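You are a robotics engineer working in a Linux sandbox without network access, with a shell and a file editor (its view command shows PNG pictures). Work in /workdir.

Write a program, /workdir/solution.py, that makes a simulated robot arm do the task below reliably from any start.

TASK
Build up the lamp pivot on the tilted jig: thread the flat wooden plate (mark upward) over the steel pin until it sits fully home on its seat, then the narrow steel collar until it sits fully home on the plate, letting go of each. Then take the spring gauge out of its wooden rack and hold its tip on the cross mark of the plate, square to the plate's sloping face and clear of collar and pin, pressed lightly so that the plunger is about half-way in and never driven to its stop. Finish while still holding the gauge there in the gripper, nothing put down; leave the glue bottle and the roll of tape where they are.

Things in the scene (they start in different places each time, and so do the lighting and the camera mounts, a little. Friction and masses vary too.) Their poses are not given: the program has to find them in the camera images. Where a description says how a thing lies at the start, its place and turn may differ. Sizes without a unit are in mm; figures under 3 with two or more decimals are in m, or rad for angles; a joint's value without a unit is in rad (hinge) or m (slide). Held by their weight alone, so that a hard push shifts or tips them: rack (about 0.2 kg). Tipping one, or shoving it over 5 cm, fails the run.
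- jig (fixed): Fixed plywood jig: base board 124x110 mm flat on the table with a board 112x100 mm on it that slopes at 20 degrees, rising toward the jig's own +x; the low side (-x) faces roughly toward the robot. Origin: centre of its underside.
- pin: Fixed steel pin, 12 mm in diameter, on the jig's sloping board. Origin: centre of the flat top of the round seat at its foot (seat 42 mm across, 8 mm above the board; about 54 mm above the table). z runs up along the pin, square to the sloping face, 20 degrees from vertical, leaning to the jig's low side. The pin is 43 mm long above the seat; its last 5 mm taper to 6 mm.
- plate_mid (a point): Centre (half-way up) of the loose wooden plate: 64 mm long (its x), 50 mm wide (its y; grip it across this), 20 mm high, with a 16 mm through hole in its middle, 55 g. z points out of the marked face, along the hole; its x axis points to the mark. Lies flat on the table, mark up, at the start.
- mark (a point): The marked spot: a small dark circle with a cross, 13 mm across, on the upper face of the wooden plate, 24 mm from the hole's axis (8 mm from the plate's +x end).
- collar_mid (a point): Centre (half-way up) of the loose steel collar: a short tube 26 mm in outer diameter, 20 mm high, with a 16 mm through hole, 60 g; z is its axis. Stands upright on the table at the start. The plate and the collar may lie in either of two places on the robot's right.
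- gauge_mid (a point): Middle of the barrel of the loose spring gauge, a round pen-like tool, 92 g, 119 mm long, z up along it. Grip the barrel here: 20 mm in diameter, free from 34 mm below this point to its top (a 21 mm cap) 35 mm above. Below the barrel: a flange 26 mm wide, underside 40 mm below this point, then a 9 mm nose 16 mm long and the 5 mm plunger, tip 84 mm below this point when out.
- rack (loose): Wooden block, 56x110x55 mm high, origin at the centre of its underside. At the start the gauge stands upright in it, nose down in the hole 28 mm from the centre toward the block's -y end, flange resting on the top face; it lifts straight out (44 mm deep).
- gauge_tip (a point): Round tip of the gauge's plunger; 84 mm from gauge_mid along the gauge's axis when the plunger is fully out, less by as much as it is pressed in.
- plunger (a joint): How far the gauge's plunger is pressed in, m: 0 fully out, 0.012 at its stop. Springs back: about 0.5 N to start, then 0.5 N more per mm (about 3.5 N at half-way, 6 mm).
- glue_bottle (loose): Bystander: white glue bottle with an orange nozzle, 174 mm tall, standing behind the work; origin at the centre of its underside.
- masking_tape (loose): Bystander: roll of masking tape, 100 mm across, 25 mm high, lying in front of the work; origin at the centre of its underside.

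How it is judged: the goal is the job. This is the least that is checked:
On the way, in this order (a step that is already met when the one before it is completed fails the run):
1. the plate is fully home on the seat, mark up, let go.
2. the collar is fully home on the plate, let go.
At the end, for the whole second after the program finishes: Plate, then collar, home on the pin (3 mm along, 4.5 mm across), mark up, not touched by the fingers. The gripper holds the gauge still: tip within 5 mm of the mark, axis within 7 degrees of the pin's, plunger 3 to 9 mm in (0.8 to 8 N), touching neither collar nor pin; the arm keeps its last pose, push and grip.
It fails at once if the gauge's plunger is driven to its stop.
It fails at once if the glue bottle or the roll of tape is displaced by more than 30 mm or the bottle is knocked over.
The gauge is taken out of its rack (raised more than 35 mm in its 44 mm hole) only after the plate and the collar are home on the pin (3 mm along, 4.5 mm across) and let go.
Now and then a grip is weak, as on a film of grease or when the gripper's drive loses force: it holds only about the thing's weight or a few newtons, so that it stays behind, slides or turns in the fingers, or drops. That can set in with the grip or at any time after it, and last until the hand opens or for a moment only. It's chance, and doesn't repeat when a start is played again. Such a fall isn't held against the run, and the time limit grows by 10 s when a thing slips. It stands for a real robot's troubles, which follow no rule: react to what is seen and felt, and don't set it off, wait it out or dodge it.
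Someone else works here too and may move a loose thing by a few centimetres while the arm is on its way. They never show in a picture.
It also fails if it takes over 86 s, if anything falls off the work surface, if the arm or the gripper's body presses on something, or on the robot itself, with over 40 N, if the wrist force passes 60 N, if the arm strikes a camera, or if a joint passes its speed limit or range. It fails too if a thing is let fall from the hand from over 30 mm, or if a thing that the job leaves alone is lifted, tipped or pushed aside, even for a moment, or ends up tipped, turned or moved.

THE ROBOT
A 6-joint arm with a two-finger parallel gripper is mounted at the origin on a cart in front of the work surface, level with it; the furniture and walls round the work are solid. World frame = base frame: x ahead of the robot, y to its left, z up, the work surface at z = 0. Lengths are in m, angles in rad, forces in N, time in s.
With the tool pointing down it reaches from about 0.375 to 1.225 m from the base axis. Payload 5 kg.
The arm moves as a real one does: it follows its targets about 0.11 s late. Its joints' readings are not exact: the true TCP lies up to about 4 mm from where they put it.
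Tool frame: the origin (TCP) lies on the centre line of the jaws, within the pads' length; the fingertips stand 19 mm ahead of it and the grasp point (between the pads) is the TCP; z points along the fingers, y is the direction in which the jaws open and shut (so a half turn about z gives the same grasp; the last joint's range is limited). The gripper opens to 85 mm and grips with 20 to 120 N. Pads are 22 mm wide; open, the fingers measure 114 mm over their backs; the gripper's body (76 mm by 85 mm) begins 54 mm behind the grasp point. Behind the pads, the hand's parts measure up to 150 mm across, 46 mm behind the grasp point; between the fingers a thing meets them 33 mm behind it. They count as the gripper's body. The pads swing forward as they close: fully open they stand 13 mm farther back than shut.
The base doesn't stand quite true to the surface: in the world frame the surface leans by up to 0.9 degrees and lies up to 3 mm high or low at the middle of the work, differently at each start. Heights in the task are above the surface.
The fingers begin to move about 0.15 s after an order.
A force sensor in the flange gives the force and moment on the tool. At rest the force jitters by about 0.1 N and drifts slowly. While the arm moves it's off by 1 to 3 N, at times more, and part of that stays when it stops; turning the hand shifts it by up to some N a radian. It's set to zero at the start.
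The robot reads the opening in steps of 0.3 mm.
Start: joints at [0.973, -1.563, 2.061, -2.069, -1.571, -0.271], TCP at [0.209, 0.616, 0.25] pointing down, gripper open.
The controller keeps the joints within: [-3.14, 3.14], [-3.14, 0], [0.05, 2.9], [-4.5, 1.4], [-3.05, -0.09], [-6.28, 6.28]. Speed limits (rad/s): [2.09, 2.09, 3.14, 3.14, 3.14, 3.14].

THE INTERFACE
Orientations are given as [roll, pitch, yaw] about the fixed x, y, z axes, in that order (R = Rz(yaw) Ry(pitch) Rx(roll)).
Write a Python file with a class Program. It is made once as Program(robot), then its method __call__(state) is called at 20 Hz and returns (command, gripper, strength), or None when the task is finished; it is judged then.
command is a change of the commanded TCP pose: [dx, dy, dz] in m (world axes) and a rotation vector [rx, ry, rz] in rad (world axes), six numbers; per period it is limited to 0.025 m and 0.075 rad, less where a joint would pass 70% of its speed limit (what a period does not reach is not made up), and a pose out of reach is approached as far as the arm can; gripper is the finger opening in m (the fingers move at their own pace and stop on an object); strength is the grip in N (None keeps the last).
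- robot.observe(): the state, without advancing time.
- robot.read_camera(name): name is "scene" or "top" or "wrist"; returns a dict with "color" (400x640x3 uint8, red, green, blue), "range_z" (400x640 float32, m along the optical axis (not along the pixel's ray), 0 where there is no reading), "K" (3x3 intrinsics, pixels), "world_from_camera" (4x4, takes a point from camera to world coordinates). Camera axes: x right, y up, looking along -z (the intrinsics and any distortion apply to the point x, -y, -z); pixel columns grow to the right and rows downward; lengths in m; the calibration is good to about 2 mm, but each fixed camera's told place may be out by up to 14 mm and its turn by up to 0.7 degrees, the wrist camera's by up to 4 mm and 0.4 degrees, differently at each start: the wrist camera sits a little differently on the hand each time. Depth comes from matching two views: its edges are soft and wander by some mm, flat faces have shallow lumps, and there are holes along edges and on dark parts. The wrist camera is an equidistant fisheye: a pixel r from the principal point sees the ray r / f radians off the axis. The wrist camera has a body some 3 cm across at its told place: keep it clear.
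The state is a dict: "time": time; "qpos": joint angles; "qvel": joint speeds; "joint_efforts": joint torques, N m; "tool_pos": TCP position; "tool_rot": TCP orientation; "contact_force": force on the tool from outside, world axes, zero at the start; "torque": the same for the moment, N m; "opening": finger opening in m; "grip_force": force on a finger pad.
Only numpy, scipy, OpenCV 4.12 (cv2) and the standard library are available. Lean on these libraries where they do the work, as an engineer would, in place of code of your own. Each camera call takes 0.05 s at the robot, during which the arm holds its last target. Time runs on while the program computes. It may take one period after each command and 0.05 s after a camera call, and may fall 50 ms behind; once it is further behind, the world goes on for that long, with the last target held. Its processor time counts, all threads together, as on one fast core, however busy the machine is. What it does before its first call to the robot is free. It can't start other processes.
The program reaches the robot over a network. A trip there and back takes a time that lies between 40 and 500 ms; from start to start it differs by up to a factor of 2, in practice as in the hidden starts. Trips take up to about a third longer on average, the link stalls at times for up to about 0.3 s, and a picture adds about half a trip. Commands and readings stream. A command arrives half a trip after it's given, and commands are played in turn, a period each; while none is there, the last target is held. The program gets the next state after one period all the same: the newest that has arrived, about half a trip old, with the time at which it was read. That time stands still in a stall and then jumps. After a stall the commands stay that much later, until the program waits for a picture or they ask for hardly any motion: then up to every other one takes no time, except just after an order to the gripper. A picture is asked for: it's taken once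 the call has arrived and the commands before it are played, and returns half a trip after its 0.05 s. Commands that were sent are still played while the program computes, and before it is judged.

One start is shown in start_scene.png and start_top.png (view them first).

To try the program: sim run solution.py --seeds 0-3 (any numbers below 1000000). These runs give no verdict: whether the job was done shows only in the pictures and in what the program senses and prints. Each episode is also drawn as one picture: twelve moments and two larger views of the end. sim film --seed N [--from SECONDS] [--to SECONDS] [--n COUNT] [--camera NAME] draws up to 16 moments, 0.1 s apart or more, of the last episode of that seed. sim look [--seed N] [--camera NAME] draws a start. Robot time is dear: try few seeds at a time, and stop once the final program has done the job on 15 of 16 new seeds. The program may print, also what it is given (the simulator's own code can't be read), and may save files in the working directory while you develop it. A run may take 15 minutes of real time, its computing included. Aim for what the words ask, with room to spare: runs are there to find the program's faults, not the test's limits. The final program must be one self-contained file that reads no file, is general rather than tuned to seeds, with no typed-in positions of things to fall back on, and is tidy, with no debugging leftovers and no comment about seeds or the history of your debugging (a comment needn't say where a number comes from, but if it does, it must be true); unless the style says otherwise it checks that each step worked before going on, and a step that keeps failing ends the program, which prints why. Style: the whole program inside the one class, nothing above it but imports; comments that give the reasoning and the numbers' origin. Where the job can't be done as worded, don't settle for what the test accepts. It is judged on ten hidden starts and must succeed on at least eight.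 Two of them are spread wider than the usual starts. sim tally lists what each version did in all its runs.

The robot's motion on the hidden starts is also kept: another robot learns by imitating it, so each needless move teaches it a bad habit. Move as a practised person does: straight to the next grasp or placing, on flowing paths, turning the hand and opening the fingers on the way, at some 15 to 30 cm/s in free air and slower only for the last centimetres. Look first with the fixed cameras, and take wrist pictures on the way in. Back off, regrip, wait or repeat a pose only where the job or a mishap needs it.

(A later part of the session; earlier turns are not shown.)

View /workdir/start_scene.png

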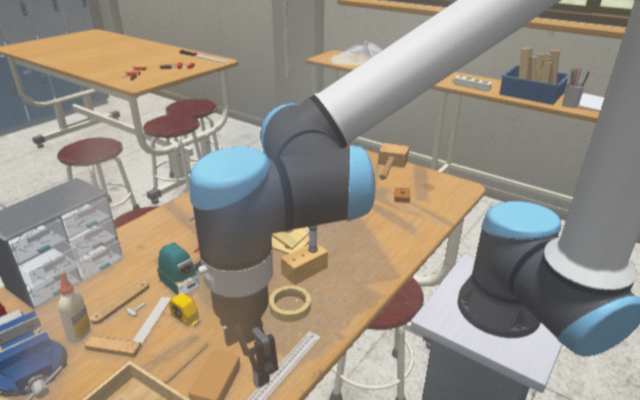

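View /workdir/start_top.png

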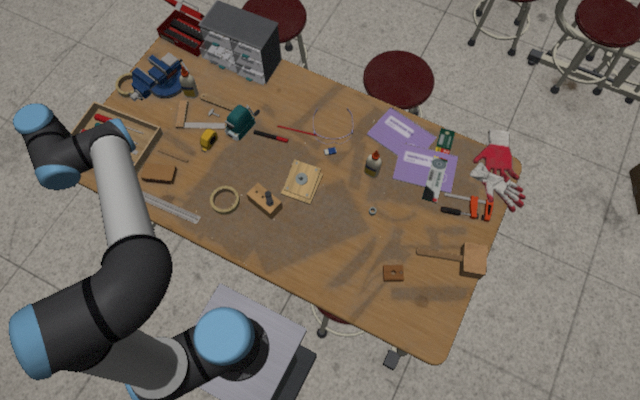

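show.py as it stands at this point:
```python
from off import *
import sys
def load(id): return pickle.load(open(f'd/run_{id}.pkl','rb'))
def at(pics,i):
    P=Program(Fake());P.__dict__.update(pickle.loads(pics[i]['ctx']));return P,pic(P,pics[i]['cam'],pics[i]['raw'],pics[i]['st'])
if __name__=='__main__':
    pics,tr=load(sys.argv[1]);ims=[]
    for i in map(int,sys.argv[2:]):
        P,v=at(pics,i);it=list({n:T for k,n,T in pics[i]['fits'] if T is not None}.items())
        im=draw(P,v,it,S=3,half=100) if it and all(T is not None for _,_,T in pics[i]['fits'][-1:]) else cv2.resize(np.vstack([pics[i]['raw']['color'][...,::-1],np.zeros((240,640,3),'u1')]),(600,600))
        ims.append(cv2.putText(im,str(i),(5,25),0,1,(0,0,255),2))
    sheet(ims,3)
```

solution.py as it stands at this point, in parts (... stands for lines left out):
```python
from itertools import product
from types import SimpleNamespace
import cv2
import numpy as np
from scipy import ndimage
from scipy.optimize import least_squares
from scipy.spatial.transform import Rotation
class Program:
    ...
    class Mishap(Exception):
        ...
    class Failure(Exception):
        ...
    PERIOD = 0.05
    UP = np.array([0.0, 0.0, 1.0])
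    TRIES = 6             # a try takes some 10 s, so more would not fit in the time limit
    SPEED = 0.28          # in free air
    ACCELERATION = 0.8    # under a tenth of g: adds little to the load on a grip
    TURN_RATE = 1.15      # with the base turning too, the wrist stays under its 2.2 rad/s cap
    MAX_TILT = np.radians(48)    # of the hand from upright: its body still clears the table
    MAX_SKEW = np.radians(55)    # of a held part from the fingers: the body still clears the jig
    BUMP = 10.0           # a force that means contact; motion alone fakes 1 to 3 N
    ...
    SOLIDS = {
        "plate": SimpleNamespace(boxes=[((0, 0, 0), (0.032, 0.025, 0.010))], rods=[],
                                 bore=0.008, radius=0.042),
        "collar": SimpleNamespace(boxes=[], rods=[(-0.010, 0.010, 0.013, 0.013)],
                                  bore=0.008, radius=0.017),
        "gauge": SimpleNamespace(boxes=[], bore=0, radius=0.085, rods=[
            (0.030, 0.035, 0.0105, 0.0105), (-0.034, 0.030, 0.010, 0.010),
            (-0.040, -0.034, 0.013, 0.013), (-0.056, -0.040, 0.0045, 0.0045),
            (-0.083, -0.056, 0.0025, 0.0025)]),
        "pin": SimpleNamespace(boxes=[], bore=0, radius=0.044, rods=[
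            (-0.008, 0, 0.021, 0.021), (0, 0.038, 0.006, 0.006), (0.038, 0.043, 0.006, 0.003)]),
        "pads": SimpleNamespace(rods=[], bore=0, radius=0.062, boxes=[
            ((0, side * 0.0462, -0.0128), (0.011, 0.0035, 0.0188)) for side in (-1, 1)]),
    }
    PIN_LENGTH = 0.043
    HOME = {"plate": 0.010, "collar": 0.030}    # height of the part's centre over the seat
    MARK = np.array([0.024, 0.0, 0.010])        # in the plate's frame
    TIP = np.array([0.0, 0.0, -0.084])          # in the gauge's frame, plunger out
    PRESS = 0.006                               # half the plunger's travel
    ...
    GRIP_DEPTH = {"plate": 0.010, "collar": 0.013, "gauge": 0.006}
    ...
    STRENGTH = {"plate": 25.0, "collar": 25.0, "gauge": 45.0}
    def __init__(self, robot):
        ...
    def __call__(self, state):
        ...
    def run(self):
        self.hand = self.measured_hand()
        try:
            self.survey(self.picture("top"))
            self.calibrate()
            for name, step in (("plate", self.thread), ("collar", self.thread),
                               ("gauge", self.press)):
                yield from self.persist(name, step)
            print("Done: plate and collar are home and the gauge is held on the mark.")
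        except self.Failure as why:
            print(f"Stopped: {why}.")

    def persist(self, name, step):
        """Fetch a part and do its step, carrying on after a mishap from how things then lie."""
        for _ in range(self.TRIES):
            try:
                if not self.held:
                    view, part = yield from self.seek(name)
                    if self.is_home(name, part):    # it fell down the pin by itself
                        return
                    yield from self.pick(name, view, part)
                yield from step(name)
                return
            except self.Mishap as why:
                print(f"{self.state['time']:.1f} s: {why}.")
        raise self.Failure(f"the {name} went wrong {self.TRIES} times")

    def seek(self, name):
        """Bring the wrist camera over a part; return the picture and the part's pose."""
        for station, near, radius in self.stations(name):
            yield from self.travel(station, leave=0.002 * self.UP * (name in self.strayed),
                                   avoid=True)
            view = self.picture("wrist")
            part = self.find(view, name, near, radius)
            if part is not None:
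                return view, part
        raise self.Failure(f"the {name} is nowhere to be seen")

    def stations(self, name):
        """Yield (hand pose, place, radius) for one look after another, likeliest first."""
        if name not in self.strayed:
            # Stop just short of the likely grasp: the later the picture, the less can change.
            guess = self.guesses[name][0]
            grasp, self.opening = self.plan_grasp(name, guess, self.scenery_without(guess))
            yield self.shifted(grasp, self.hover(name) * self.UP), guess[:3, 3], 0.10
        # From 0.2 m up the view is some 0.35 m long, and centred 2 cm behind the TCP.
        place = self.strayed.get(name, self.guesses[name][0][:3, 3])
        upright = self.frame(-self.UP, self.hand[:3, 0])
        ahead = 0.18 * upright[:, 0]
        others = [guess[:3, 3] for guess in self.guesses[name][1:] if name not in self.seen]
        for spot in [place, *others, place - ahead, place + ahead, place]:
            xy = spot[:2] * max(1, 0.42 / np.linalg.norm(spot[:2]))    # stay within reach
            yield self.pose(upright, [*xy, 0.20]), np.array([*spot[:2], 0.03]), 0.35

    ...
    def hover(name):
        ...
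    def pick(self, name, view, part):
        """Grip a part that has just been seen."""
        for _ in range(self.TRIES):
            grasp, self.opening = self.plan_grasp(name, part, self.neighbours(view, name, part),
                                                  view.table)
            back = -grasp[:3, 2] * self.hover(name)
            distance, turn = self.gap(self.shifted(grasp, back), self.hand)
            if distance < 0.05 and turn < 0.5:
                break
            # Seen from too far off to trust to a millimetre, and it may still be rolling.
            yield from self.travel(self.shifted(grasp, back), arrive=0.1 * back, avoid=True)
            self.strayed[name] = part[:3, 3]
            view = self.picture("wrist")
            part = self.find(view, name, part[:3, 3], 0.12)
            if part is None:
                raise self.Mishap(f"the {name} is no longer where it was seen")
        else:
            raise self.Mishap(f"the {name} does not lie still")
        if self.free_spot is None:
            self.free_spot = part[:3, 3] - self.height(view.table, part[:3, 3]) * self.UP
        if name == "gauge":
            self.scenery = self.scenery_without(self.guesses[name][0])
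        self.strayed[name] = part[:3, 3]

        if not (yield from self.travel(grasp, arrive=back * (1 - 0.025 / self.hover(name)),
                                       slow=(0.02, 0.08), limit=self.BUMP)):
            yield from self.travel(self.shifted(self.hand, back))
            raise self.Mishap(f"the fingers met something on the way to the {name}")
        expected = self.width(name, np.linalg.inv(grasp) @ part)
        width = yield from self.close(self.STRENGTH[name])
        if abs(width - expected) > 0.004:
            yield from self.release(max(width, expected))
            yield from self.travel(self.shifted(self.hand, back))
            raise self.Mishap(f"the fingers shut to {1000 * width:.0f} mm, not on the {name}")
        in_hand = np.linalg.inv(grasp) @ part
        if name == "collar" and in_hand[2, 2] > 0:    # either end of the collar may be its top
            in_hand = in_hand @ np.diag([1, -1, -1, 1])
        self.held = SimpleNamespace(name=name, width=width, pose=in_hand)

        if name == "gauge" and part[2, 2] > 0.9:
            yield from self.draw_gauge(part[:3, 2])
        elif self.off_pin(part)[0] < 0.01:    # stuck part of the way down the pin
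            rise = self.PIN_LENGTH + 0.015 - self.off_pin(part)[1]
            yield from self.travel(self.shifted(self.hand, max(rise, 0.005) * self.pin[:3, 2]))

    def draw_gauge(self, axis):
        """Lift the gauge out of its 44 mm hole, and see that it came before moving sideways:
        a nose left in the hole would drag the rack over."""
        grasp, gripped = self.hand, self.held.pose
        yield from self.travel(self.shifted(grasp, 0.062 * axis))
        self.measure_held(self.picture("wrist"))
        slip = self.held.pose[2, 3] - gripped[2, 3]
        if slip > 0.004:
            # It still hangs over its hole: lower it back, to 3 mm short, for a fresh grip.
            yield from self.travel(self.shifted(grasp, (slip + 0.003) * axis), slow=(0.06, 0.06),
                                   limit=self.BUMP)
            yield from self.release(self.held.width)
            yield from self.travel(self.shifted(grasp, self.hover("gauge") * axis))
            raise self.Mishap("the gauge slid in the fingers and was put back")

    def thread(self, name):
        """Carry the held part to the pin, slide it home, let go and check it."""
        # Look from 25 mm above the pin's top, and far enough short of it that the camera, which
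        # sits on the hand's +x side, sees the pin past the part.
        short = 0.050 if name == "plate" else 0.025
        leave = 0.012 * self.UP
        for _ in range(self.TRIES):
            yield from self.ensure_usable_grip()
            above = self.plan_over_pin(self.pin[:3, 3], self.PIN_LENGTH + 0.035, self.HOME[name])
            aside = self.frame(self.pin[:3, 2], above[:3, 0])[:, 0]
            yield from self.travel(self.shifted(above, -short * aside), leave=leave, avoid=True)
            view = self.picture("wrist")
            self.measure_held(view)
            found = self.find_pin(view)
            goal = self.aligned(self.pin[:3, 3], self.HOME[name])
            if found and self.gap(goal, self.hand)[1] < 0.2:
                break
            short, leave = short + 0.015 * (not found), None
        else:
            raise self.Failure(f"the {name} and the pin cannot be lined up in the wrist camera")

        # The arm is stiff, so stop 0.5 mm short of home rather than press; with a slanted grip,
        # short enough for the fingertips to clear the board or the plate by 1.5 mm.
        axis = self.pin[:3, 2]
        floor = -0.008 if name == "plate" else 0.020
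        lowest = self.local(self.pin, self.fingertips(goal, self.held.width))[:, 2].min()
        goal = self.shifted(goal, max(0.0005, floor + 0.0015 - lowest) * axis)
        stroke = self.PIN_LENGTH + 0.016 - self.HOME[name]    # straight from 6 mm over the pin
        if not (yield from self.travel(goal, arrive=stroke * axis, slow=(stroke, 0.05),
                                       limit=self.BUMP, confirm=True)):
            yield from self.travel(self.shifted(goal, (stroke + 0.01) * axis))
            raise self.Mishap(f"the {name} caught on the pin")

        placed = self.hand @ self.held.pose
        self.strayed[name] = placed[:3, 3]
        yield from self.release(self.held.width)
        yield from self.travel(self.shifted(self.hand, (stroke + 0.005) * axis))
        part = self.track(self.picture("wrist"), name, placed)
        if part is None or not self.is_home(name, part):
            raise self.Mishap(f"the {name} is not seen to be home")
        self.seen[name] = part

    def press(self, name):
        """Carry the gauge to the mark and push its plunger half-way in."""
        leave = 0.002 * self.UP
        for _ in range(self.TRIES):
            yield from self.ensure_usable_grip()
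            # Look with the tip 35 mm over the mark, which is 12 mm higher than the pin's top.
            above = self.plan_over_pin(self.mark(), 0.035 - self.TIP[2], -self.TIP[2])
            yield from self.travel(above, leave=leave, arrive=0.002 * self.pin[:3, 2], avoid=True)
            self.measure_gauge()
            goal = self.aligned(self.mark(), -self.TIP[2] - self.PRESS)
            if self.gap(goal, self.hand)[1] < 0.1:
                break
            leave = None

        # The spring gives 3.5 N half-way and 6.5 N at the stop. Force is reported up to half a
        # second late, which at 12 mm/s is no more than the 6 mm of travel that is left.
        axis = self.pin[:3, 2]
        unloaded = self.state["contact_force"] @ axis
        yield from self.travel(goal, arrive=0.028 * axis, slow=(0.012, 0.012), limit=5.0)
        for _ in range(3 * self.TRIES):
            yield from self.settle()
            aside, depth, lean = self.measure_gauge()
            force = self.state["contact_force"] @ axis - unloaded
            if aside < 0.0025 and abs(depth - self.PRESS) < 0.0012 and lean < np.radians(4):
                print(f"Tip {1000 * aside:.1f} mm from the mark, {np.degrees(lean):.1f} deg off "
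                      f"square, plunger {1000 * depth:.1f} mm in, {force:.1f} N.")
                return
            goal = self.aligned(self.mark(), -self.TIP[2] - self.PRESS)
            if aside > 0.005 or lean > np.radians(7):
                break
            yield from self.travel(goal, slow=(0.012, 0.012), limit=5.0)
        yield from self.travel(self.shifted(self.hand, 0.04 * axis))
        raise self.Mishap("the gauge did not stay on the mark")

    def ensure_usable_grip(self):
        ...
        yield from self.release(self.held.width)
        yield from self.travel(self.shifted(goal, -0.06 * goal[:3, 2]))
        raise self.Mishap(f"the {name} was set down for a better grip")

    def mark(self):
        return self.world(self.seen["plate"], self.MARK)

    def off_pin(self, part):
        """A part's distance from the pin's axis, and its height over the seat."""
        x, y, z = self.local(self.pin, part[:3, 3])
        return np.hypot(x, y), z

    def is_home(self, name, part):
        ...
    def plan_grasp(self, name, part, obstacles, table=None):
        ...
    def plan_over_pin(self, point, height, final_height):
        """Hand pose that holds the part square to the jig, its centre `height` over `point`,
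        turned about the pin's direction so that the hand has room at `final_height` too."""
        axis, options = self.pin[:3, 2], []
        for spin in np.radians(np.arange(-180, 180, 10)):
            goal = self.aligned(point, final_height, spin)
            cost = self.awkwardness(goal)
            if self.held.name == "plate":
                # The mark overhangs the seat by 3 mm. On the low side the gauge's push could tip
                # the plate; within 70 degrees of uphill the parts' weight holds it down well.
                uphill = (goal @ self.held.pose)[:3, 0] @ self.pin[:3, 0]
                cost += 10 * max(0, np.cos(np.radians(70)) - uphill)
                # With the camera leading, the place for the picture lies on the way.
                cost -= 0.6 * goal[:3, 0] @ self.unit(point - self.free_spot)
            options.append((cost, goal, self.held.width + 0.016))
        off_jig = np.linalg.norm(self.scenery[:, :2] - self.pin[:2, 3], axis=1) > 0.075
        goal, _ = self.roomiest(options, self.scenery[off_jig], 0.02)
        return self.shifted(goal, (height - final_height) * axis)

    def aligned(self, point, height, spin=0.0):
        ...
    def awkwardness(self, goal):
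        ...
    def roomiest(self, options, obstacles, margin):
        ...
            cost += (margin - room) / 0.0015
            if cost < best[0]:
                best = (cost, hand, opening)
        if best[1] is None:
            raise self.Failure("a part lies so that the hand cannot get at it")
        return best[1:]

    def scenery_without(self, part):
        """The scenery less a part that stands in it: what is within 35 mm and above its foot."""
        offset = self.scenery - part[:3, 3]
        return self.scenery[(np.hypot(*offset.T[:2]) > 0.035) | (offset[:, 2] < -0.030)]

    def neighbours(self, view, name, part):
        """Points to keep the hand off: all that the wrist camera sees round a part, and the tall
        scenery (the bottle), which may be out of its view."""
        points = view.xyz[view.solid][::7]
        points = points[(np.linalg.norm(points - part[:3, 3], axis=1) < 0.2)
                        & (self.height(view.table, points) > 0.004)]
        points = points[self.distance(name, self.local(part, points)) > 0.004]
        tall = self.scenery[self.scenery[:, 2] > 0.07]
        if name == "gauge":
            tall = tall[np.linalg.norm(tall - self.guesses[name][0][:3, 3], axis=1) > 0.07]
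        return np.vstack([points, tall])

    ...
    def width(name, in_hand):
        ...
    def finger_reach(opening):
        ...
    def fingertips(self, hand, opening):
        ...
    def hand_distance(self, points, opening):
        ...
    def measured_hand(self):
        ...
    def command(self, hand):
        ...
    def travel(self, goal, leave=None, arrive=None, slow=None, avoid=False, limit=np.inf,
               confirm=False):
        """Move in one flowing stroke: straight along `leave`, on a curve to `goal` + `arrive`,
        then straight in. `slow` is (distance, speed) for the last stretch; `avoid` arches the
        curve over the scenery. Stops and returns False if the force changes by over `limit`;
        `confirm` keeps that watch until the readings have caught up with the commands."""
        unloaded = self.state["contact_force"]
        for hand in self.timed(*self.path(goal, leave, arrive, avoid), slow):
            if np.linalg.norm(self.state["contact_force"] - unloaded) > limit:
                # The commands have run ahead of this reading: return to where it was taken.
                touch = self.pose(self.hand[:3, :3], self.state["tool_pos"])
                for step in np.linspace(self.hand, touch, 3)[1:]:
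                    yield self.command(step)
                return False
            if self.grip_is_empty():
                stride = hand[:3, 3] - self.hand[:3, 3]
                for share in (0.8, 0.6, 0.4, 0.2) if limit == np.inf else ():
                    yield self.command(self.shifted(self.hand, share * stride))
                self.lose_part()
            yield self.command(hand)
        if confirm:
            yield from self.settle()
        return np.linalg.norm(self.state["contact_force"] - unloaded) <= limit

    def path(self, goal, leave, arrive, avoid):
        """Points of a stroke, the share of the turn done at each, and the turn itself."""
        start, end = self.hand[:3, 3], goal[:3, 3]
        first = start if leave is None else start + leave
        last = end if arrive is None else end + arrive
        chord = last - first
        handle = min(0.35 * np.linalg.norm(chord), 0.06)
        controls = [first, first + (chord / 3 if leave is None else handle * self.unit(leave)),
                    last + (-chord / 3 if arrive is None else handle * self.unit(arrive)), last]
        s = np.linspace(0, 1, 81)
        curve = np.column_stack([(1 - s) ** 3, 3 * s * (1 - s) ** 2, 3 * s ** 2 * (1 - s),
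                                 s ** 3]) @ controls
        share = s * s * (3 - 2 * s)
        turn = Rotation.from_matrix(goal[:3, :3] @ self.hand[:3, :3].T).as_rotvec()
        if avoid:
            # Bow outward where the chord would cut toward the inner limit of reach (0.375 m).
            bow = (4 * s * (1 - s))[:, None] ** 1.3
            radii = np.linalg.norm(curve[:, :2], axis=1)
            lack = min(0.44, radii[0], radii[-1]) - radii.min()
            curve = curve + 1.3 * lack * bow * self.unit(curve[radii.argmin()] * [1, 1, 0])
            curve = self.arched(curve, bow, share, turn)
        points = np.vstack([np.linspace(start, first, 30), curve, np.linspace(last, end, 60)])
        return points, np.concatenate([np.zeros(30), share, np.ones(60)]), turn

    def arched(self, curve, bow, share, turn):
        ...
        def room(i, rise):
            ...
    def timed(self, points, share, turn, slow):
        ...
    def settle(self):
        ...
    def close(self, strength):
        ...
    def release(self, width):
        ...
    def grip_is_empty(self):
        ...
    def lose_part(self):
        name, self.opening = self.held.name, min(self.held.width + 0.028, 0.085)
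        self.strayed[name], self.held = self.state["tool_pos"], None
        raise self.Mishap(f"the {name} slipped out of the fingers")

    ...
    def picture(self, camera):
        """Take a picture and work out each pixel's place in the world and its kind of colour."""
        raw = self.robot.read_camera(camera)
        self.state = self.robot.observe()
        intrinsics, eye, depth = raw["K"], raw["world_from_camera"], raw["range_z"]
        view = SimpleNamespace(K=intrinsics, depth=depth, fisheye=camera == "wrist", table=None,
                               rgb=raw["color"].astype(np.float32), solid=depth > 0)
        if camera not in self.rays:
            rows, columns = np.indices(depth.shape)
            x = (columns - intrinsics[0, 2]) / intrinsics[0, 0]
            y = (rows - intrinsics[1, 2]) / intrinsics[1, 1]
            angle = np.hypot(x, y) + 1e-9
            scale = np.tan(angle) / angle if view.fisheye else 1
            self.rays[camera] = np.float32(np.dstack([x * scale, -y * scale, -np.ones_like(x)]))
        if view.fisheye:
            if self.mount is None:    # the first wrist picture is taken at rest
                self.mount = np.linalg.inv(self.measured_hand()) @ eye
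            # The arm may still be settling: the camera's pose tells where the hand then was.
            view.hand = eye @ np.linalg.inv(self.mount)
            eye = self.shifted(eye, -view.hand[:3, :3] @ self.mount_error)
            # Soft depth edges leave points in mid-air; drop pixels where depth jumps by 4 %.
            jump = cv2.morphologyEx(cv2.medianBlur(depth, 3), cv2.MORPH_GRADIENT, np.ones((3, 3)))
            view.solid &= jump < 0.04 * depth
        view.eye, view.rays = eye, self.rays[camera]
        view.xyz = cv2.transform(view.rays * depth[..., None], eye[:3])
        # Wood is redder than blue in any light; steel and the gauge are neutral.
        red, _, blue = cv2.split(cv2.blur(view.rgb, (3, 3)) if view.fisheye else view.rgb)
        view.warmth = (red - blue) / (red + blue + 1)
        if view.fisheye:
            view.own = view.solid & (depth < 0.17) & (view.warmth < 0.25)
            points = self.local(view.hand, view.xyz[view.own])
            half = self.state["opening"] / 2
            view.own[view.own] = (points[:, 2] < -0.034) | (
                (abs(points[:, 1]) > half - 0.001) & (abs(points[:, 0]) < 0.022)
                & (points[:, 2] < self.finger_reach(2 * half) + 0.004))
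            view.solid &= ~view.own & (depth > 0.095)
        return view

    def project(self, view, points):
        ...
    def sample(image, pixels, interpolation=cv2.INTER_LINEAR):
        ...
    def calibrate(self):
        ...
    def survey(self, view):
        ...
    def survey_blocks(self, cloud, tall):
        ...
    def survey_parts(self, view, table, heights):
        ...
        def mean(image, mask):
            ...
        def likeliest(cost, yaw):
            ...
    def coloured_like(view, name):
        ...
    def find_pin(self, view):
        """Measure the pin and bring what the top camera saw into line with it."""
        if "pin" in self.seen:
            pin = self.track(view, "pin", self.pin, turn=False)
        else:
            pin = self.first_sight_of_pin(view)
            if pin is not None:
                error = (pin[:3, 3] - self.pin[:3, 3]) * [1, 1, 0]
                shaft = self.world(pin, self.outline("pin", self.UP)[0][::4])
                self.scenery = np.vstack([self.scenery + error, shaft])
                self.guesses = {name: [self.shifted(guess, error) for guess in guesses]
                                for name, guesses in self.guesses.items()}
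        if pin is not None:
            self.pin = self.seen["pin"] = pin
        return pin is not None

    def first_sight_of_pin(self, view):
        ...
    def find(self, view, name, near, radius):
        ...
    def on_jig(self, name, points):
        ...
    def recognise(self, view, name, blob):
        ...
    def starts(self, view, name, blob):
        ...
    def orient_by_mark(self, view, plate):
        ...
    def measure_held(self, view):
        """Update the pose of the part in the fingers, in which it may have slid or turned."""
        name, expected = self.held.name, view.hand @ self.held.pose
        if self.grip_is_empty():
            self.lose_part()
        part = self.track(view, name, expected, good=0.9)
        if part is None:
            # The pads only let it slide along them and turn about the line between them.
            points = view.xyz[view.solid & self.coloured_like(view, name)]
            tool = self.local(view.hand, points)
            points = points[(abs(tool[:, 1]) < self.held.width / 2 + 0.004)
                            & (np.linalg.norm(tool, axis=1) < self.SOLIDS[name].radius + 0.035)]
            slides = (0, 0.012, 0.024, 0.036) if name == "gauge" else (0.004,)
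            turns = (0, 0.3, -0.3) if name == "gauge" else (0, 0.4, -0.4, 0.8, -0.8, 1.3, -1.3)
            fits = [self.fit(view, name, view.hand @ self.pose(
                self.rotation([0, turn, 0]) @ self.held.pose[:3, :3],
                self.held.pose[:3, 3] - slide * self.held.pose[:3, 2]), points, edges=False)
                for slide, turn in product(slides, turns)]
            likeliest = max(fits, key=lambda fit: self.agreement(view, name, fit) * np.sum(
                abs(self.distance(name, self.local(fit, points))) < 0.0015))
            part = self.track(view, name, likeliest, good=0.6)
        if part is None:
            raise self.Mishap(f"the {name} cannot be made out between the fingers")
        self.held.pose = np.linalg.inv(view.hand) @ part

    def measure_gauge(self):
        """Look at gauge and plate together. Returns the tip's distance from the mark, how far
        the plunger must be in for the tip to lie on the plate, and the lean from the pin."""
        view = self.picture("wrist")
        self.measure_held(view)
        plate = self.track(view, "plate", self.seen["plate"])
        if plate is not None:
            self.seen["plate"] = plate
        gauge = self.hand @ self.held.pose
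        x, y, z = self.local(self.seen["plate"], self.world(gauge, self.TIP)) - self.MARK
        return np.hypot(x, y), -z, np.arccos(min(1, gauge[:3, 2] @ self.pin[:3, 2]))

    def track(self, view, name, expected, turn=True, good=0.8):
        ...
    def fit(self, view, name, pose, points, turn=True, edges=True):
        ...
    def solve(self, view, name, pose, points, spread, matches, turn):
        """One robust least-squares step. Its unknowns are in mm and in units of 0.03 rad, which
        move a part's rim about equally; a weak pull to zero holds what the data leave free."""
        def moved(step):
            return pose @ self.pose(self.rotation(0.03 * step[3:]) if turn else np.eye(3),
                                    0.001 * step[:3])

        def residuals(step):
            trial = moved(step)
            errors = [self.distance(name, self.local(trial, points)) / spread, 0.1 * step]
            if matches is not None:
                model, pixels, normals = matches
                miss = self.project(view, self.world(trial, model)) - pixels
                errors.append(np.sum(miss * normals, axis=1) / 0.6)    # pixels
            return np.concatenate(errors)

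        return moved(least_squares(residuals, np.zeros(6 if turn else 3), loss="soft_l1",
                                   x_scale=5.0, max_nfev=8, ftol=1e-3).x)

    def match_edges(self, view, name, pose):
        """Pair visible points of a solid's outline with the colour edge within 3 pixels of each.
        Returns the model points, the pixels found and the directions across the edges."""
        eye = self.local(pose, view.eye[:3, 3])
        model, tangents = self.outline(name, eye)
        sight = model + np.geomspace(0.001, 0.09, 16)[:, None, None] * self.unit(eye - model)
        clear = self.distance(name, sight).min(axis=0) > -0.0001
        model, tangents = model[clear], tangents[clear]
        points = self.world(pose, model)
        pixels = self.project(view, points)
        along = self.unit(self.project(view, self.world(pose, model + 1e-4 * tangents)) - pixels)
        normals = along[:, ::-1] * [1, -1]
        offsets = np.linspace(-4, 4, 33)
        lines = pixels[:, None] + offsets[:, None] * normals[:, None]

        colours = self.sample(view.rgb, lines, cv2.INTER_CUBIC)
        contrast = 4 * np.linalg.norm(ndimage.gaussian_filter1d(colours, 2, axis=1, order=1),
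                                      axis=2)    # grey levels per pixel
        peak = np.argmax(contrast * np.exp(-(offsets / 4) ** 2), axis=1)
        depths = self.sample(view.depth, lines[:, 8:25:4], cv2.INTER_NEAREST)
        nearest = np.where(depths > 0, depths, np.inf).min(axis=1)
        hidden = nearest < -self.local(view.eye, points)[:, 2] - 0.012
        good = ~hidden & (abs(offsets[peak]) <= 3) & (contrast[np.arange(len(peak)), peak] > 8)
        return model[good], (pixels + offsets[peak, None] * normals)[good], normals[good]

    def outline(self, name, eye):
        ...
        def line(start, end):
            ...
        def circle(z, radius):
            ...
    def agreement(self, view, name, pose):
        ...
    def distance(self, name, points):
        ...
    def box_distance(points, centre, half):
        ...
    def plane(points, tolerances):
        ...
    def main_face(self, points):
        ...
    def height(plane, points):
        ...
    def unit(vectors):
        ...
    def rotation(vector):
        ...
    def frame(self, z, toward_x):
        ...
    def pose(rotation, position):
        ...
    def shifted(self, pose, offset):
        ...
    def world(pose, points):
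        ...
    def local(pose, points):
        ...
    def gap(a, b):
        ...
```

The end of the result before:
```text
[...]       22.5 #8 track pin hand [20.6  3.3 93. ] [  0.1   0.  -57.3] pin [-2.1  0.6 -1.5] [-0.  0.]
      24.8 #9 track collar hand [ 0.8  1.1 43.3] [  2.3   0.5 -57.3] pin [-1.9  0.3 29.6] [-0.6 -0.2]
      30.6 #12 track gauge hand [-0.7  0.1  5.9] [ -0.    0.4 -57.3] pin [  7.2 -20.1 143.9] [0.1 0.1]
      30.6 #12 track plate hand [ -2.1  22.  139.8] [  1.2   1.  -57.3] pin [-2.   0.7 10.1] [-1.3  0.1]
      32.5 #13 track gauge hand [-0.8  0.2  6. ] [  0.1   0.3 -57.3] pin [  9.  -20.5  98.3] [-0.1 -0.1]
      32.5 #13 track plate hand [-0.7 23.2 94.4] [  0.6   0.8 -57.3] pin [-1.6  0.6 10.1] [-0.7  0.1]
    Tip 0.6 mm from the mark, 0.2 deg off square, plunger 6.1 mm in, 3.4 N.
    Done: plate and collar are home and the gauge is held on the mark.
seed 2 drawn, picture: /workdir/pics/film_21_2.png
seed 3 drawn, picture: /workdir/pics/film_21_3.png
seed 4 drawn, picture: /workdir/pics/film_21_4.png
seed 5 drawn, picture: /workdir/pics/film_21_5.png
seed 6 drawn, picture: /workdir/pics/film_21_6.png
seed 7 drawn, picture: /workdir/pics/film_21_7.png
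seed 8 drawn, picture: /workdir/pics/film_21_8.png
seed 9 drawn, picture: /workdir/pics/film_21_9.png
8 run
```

```bash
cd /workdir; export OMP_NUM_THREADS=1 OPENBLAS_NUM_THREADS=1; python3 - <<'E'
from show import *
for id,i in (('86456',5),('49477',7),('49477',14),('91347',8),('84118',5)):
    pics,tr=load(id);P,v=at(pics,i);k,n,T=pics[i]['fits'][-1];P.find(v,n,T[:3,3],.1)
    o=P.neighbours(v,n,T);q=P.local(v.hand,o);m=(P.hand_distance(q,P.opening)<.015)
    print(id,n,len(o),m.sum(),P.opening,'\n',(q[m][:8]*1e3).round())
E
python3 show.py 49477 20 21 22 12 16 17
```

View /workdir/o0.png

```text
86456 plate 3671 3 0.085 
 [[  1. -43.   7.]
 [-10. -43.  -0.]
 [-10. -43.  -5.]]
49477 plate 1630 0 0.085 
 []
49477 collar 1521 1 0.054 
 [[-11. -27.  -1.]]
91347 collar 1094 1 0.054 
 [[ 7. 36.  8.]]
84118 collar 1730 3 0.054 
 [[  8. -26. -13.]
 [-13. -28.   7.]
 [ -9. -27.   1.]]
```

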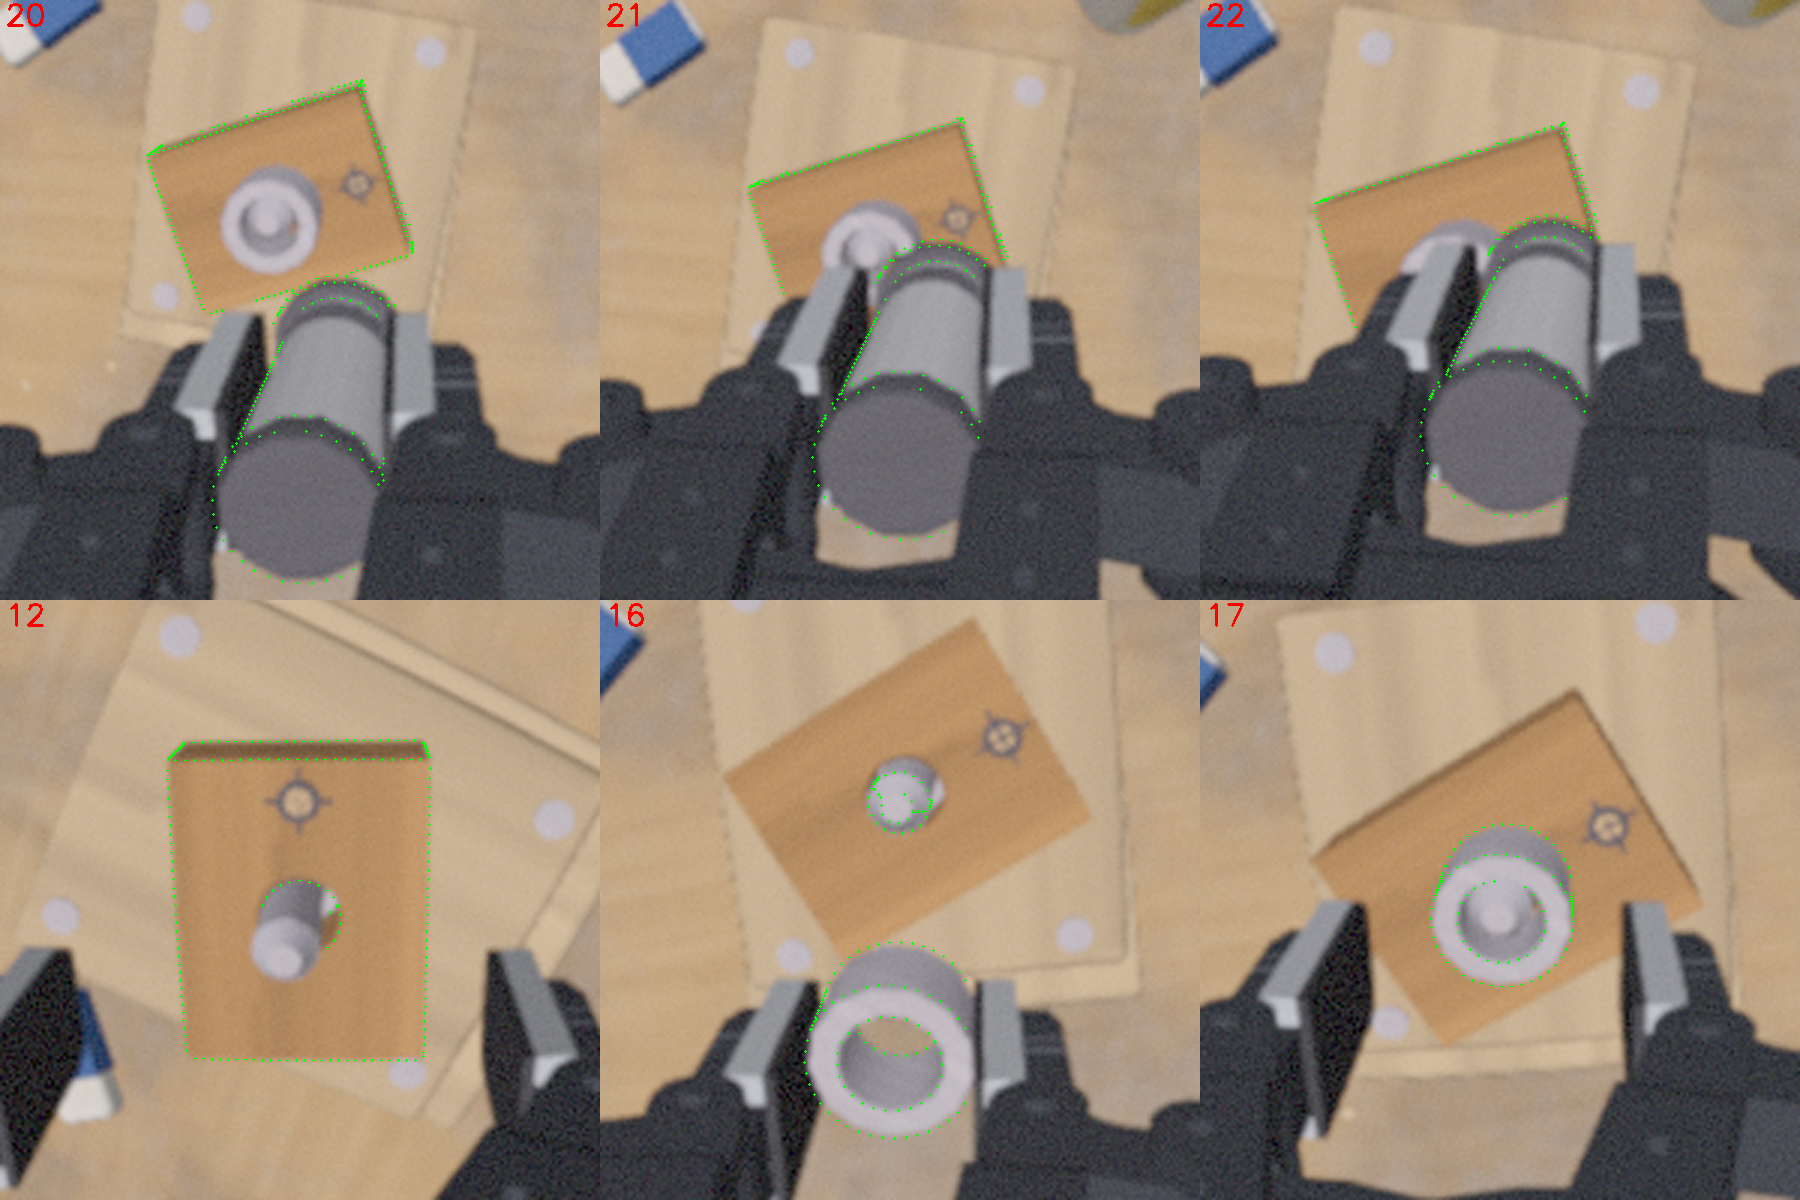

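```bash
cd /workdir; export OMP_NUM_THREADS=1 OPENBLAS_NUM_THREADS=1; cat > ed.py <<'E'
def edit(*pairs,f='solution.py'):
    s=open(f).read()
    for a,b in pairs:
        assert s.count(a)==1,(s.count(a),a)
        s=s.replace(a,b)
    open(f,'w').write(s)
E
python3 - <<'E'
from ed import edit
edit(("view.solid & (depth < 0.17) & (view.warmth < 0.25)","view.solid & (depth < 0.17)"),
("lack = min(0.44, radii[0], radii[-1]) - radii.min()","lack = max(0, min(0.44, radii[0], radii[-1]) - radii.min())"),
("""        points = view.xyz[view.solid][::7]
""","""        points = view.xyz[cv2.erode(np.uint8(view.solid), np.ones((3, 3))) > 0][::7]
"""),
("""        tall = self.scenery[self.scenery[:, 2] > 0.07]
""","""        # Stray readings along the fingers' own edges are no obstacle.
        own = self.hand_distance(self.local(view.hand, points), self.state["opening"]) < 0.012
        tall = self.scenery[self.scenery[:, 2] > 0.10]
"""),("np.vstack([points, tall])","np.vstack([points[~own], tall])"),
("""            options.append((cost, goal, self.held.width + 0.016))
""","""            elif self.held.name == "gauge":
                # With one pad under the leaning gauge, its weight cannot turn it in the jaws.
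                cost += 2 * abs(goal[:3, 1] @ self.pin[:3, 1])
            options.append((cost, goal, self.held.width + 0.016))
"""),
("if slip > 0.004:","""if slip > 0.004 or self.state["grip_force"] < self.strength / 2:"""),
("the gauge slid in the fingers and was put back","the grip on the gauge was weak, so it was put back"),
("""        leave = 0.002 * self.UP
        for _ in range(self.TRIES):
            yield from self.ensure""","""        leave = None if self.tip()[2] > 0.055 else 0.02 * self.UP    # from the rack or the table
        for _ in range(self.TRIES):
            yield from self.ensure"""),
("leave=leave, arrive=0.002 * self.pin[:3, 2], avoid=True","leave=leave, avoid=True"),
("""    def off_pin(""","""    def tip(self):
        \"\"\"Where the held gauge's tip is, or would be with the plunger out.\"\"\"
        return self.world(self.hand @ self.held.pose, self.TIP)

    def off_pin("""),
("""        gauge = self.hand @ self.held.pose
        x, y, z = self.local(self.seen["plate"], self.world(gauge, self.TIP)) - self.MARK
        return np.hypot(x, y), -z, np.arccos(min(1, gauge[:3, 2] @ self.pin[:3, 2]))""",
"""        axis = (self.hand @ self.held.pose)[:3, 2]
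        x, y, z = self.local(self.seen["plate"], self.tip()) - self.MARK
        return np.hypot(x, y), -z, np.arccos(min(1, axis @ self.pin[:3, 2]))"""),
("""                yield from self.persist(name, step)
""","""                yield from self.persist(name, step)
                self.add_to_scenery(name, self.seen[name])
"""),
("""                shaft = self.world(pin, self.outline("pin", self.UP)[0][::4])
                self.scenery = np.vstack([self.scenery + error, shaft])
""","""                self.scenery = self.scenery + error
                self.add_to_scenery("pin", pin)
"""),
("""    def scenery_without(""","""    def add_to_scenery(self, name, pose):
        edges = self.world(pose, self.outline(name, self.UP)[0][::4])
        self.scenery = np.vstack([self.scenery, edges])

    def scenery_without("""),
("""guess[:3, 3], 0.10
""","""guess[:3, 3], 0.10
        else:    # it is most likely still in view
            yield self.hand, self.strayed[name], 0.15
"""),
("""            yield from self.travel(station, leave=0.002 * self.UP * (name in self.strayed),
                                   avoid=True)""","""            yield from self.travel(station, avoid=True)"""),
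("""                self.lose_part()
            yield self""","""                yield from self.lose_part()
            yield self"""),
("""        name, self.opening = self.held.name, min(self.held.width + 0.028, 0.085)
        self.strayed[name], self.held = self.state["tool_pos"], None
""","""        name = self.held.name
        self.strayed[name] = self.state["tool_pos"]
        yield from self.release(self.held.width + 0.012)
"""),
("""        if self.grip_is_empty():
            self.lose_part()
        part = self.track(view, name, expected, good=0.9)""","""        part = self.track(view, name, expected, good=0.9)"""),
("""        if part is None:
            raise self.Mishap(f"the {name} cannot be made out""","""        if part is None:    # if it has just dropped, the fingers will show it on the next move
            raise self.Mishap(f"the {name} cannot be made out"""),
("""            try:
                if not self.held:
""","""            try:
                if self.grip_is_empty():
                    yield from self.lose_part()
                if not self.held:
"""),
)
E
python3 - <<'E'
from show import *
for id,ii in (('49477',(20,21,22)),('86456',(20,21)),('83399',(12,13)),('84118',(12,13))):
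  pics,tr=load(id)
  for i in ii:
    P,v=at(pics,i);T=P.track(v,'plate',P.seen['plate'])
    pts=v.xyz[cv2.erode(np.uint8(v.solid&(v.warmth>.15)),np.ones((3,3)))>0];q=P.local(T,pts)
    m=(abs(q[:,0])<.029)&(abs(q[:,1])<.022)&(abs(q[:,2]-.01)<.003)&(np.hypot(*q.T[:2])>.016)
    c,n=P.plane(pts[m],(.002,));Q=np.linalg.inv(P.pin)@T
    print(id,i,Q[:3,3]*1e3,Q[:2,2]*57.3,'plane',n@P.pin[:3,:2]*57.3,P.local(P.pin,c)[2]*1e3,'mark over plane',P.height((c,n),P.world(T,P.MARK))*1e3)
E
```

```text
49477 20 [-1.5336  0.5646 10.7722] [1.5884 0.1446] plane [ 0.2852 -0.053 ] 20.643065346151463 mark over plane -0.0477622489192944
49477 21 [-1.2902  0.486  10.9075] [1.9636 0.0514] plane [0.4499 0.0328] 20.4978564192844 mark over plane 0.05218147938461497
49477 22 [-1.1633  0.1449 11.1791] [3.2387 0.8835] plane [-0.0825 -0.4186] 20.357516130353087 mark over plane 0.7643292141803391
86456 20 [-2.8734  0.0972 10.5509] [1.2509 0.9467] plane [ 0.1882 -0.2225] 20.07502067559939 mark over plane -0.11942948597167702
86456 21 [-2.2679 -0.0697 10.7656] [1.0081 1.6004] plane [0.5928 0.5031] 19.98218371047202 mark over plane 0.0049945697051982044
83399 12 [-2.8889  0.1519 10.4495] [0.5226 1.0787] plane [0.0147 0.0763] 20.07114541390843 mark over plane -0.1157272852425282
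83399 13 [-2.7942  0.0186 10.4405] [1.1025 1.1948] plane [0.3301 0.2123] 19.813381218120828 mark over plane -0.020252497961202855
84118 12 [-2.037   0.6686 10.1245] [-1.3138  0.0631] plane [-0.0697  0.3118] 20.033575462869596 mark over plane 0.23027000868358422
84118 13 [-1.5947  0.5702 10.1167] [-0.7421  0.1414] plane [0.1933 0.087 ] 20.076452951153048 mark over plane 0.27039516717556406
```

```bash
cd /workdir; export OMP_NUM_THREADS=1 OPENBLAS_NUM_THREADS=1; cat > t4.py <<'E'
import show
from show import *
src=open('solution.py').read()
runs=[pickle.load(open(f,'rb'))[0] for f in sorted(glob.glob('d/run_*'))]
V={'base':[], 'cauchy':[('loss="soft_l1"','loss="soft_l1" if matches is None else "cauchy"')],
 'nfev':[('max_nfev=8, ftol=1e-3','max_nfev=30, ftol=1e-5')],'edge1.2':[('/ 0.6)','/ 1.2)')]}
V['c+e1']=V['cauchy']+[('/ 0.6)','/ 1.0)')]
V['sharp']=[('gaussian_filter1d(colours, 2,','gaussian_filter1d(colours, 1.5,'),('(offsets / 4) ** 2','(offsets / 2) ** 2')]
V['all']=V['c+e1']+V['sharp']
for k,rep in V.items():
    s=src
    for a,b in rep: assert a in s; s=s.replace(a,b)
    g={};exec(s,g);show.Program=g['Program'];A=[];C=[];G=[];t=time.process_time()
    for pics in runs:
        for i,p in enumerate(pics):
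            ns=[n for kk,n,T in p['fits'] if kk=='track' and T is not None]
            if ns==['gauge','plate']:
                P,v=at(pics,i);Q=np.linalg.inv(P.pin)@P.track(v,'plate',P.seen['plate']);A.append([np.hypot(*Q[:2,3])*1e3,Q[2,3]*1e3,np.hypot(*Q[:2,2])*57.3])
                P.measure_held(v);G.append([P.held.pose[1,3]*1e3,P.held.pose[1,2]*57.3,P.world(P.held.pose,P.TIP)[1]*1e3,P.agreement(v,'gauge',v.hand@P.held.pose)])
            if ns==['collar','pin']:
                P,v=at(pics,i);P.measure_held(v);C.append([*P.held.pose[:3,3]*1e3,*P.held.pose[:2,2]*57.3,P.agreement(v,'collar',v.hand@P.held.pose),P.agreement(v,'pin',P.track(v,'pin',P.pin,False))])
    print(k,round(time.process_time()-t,1))
    for n,x in (('plate',A),('collar',C),('gauge',G)): print('  ',n,np.mean(x,0).round(2),np.std(x,0).round(2))
E
python3 t4.py
```

```text
base 2.4
   plate [ 2.32 10.32  0.97] [0.49 0.37 0.79]
   collar [-0.1  -0.16 13.11  1.62  0.69  1.    0.9 ] [0.23 0.14 0.15 0.23 0.37 0.   0.05]
   gauge [-0.    0.54 -0.8   1.  ] [0.14 0.19 0.33 0.  ]
cauchy 2.4
   plate [ 2.33 10.31  0.91] [0.48 0.36 0.76]
   collar [-0.13 -0.13 13.11  1.67  0.5   1.    0.9 ] [0.24 0.14 0.14 0.42 0.33 0.   0.06]
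   gauge [-0.07  0.41 -0.68  1.  ] [0.15 0.18 0.3  0.  ]
nfev 2.4
   plate [ 2.31 10.32  0.97] [0.49 0.37 0.8 ]
   collar [-0.1  -0.16 13.11  1.62  0.7   1.    0.9 ] [0.23 0.14 0.15 0.24 0.37 0.   0.05]
   gauge [-0.    0.54 -0.8   1.  ] [0.13 0.2  0.33 0.  ]
edge1.2 2.1
   plate [ 2.31 10.26  0.59] [0.49 0.28 0.5 ]
   collar [-0.09 -0.13 13.11  1.07  0.54  1.    0.9 ] [0.23 0.13 0.16 0.23 0.26 0.   0.06]
   gauge [ 0.02  0.51 -0.73  1.  ] [0.11 0.18 0.34 0.  ]
c+e1 2.2
   plate [ 2.31 10.28  0.71] [0.49 0.32 0.61]
   collar [-0.12 -0.11 13.12  1.24  0.47  1.    0.9 ] [0.2  0.14 0.15 0.38 0.33 0.   0.05]
   gauge [-0.01  0.48 -0.71  1.  ] [0.12 0.19 0.34 0.  ]
sharp 2.2
   plate [ 2.32 10.28  0.71] [0.4  0.3  0.52]
   collar [-0.09 -0.16 13.11  1.39  0.56  1.    0.9 ] [0.22 0.14 0.15 0.21 0.31 0.   0.05]
   gauge [-0.01  0.34 -0.51  1.  ] [0.14 0.21 0.38 0.  ]
all 2.1
   plate [ 2.32 10.24  0.53] [0.4  0.26 0.37]
   collar [-0.1  -0.14 13.11  1.14  0.41  1.    0.9 ] [0.22 0.15 0.16 0.24 0.31 0.   0.05]
   gauge [ 0.02  0.32 -0.46  1.  ] [0.14 0.22 0.42 0.  ]
```

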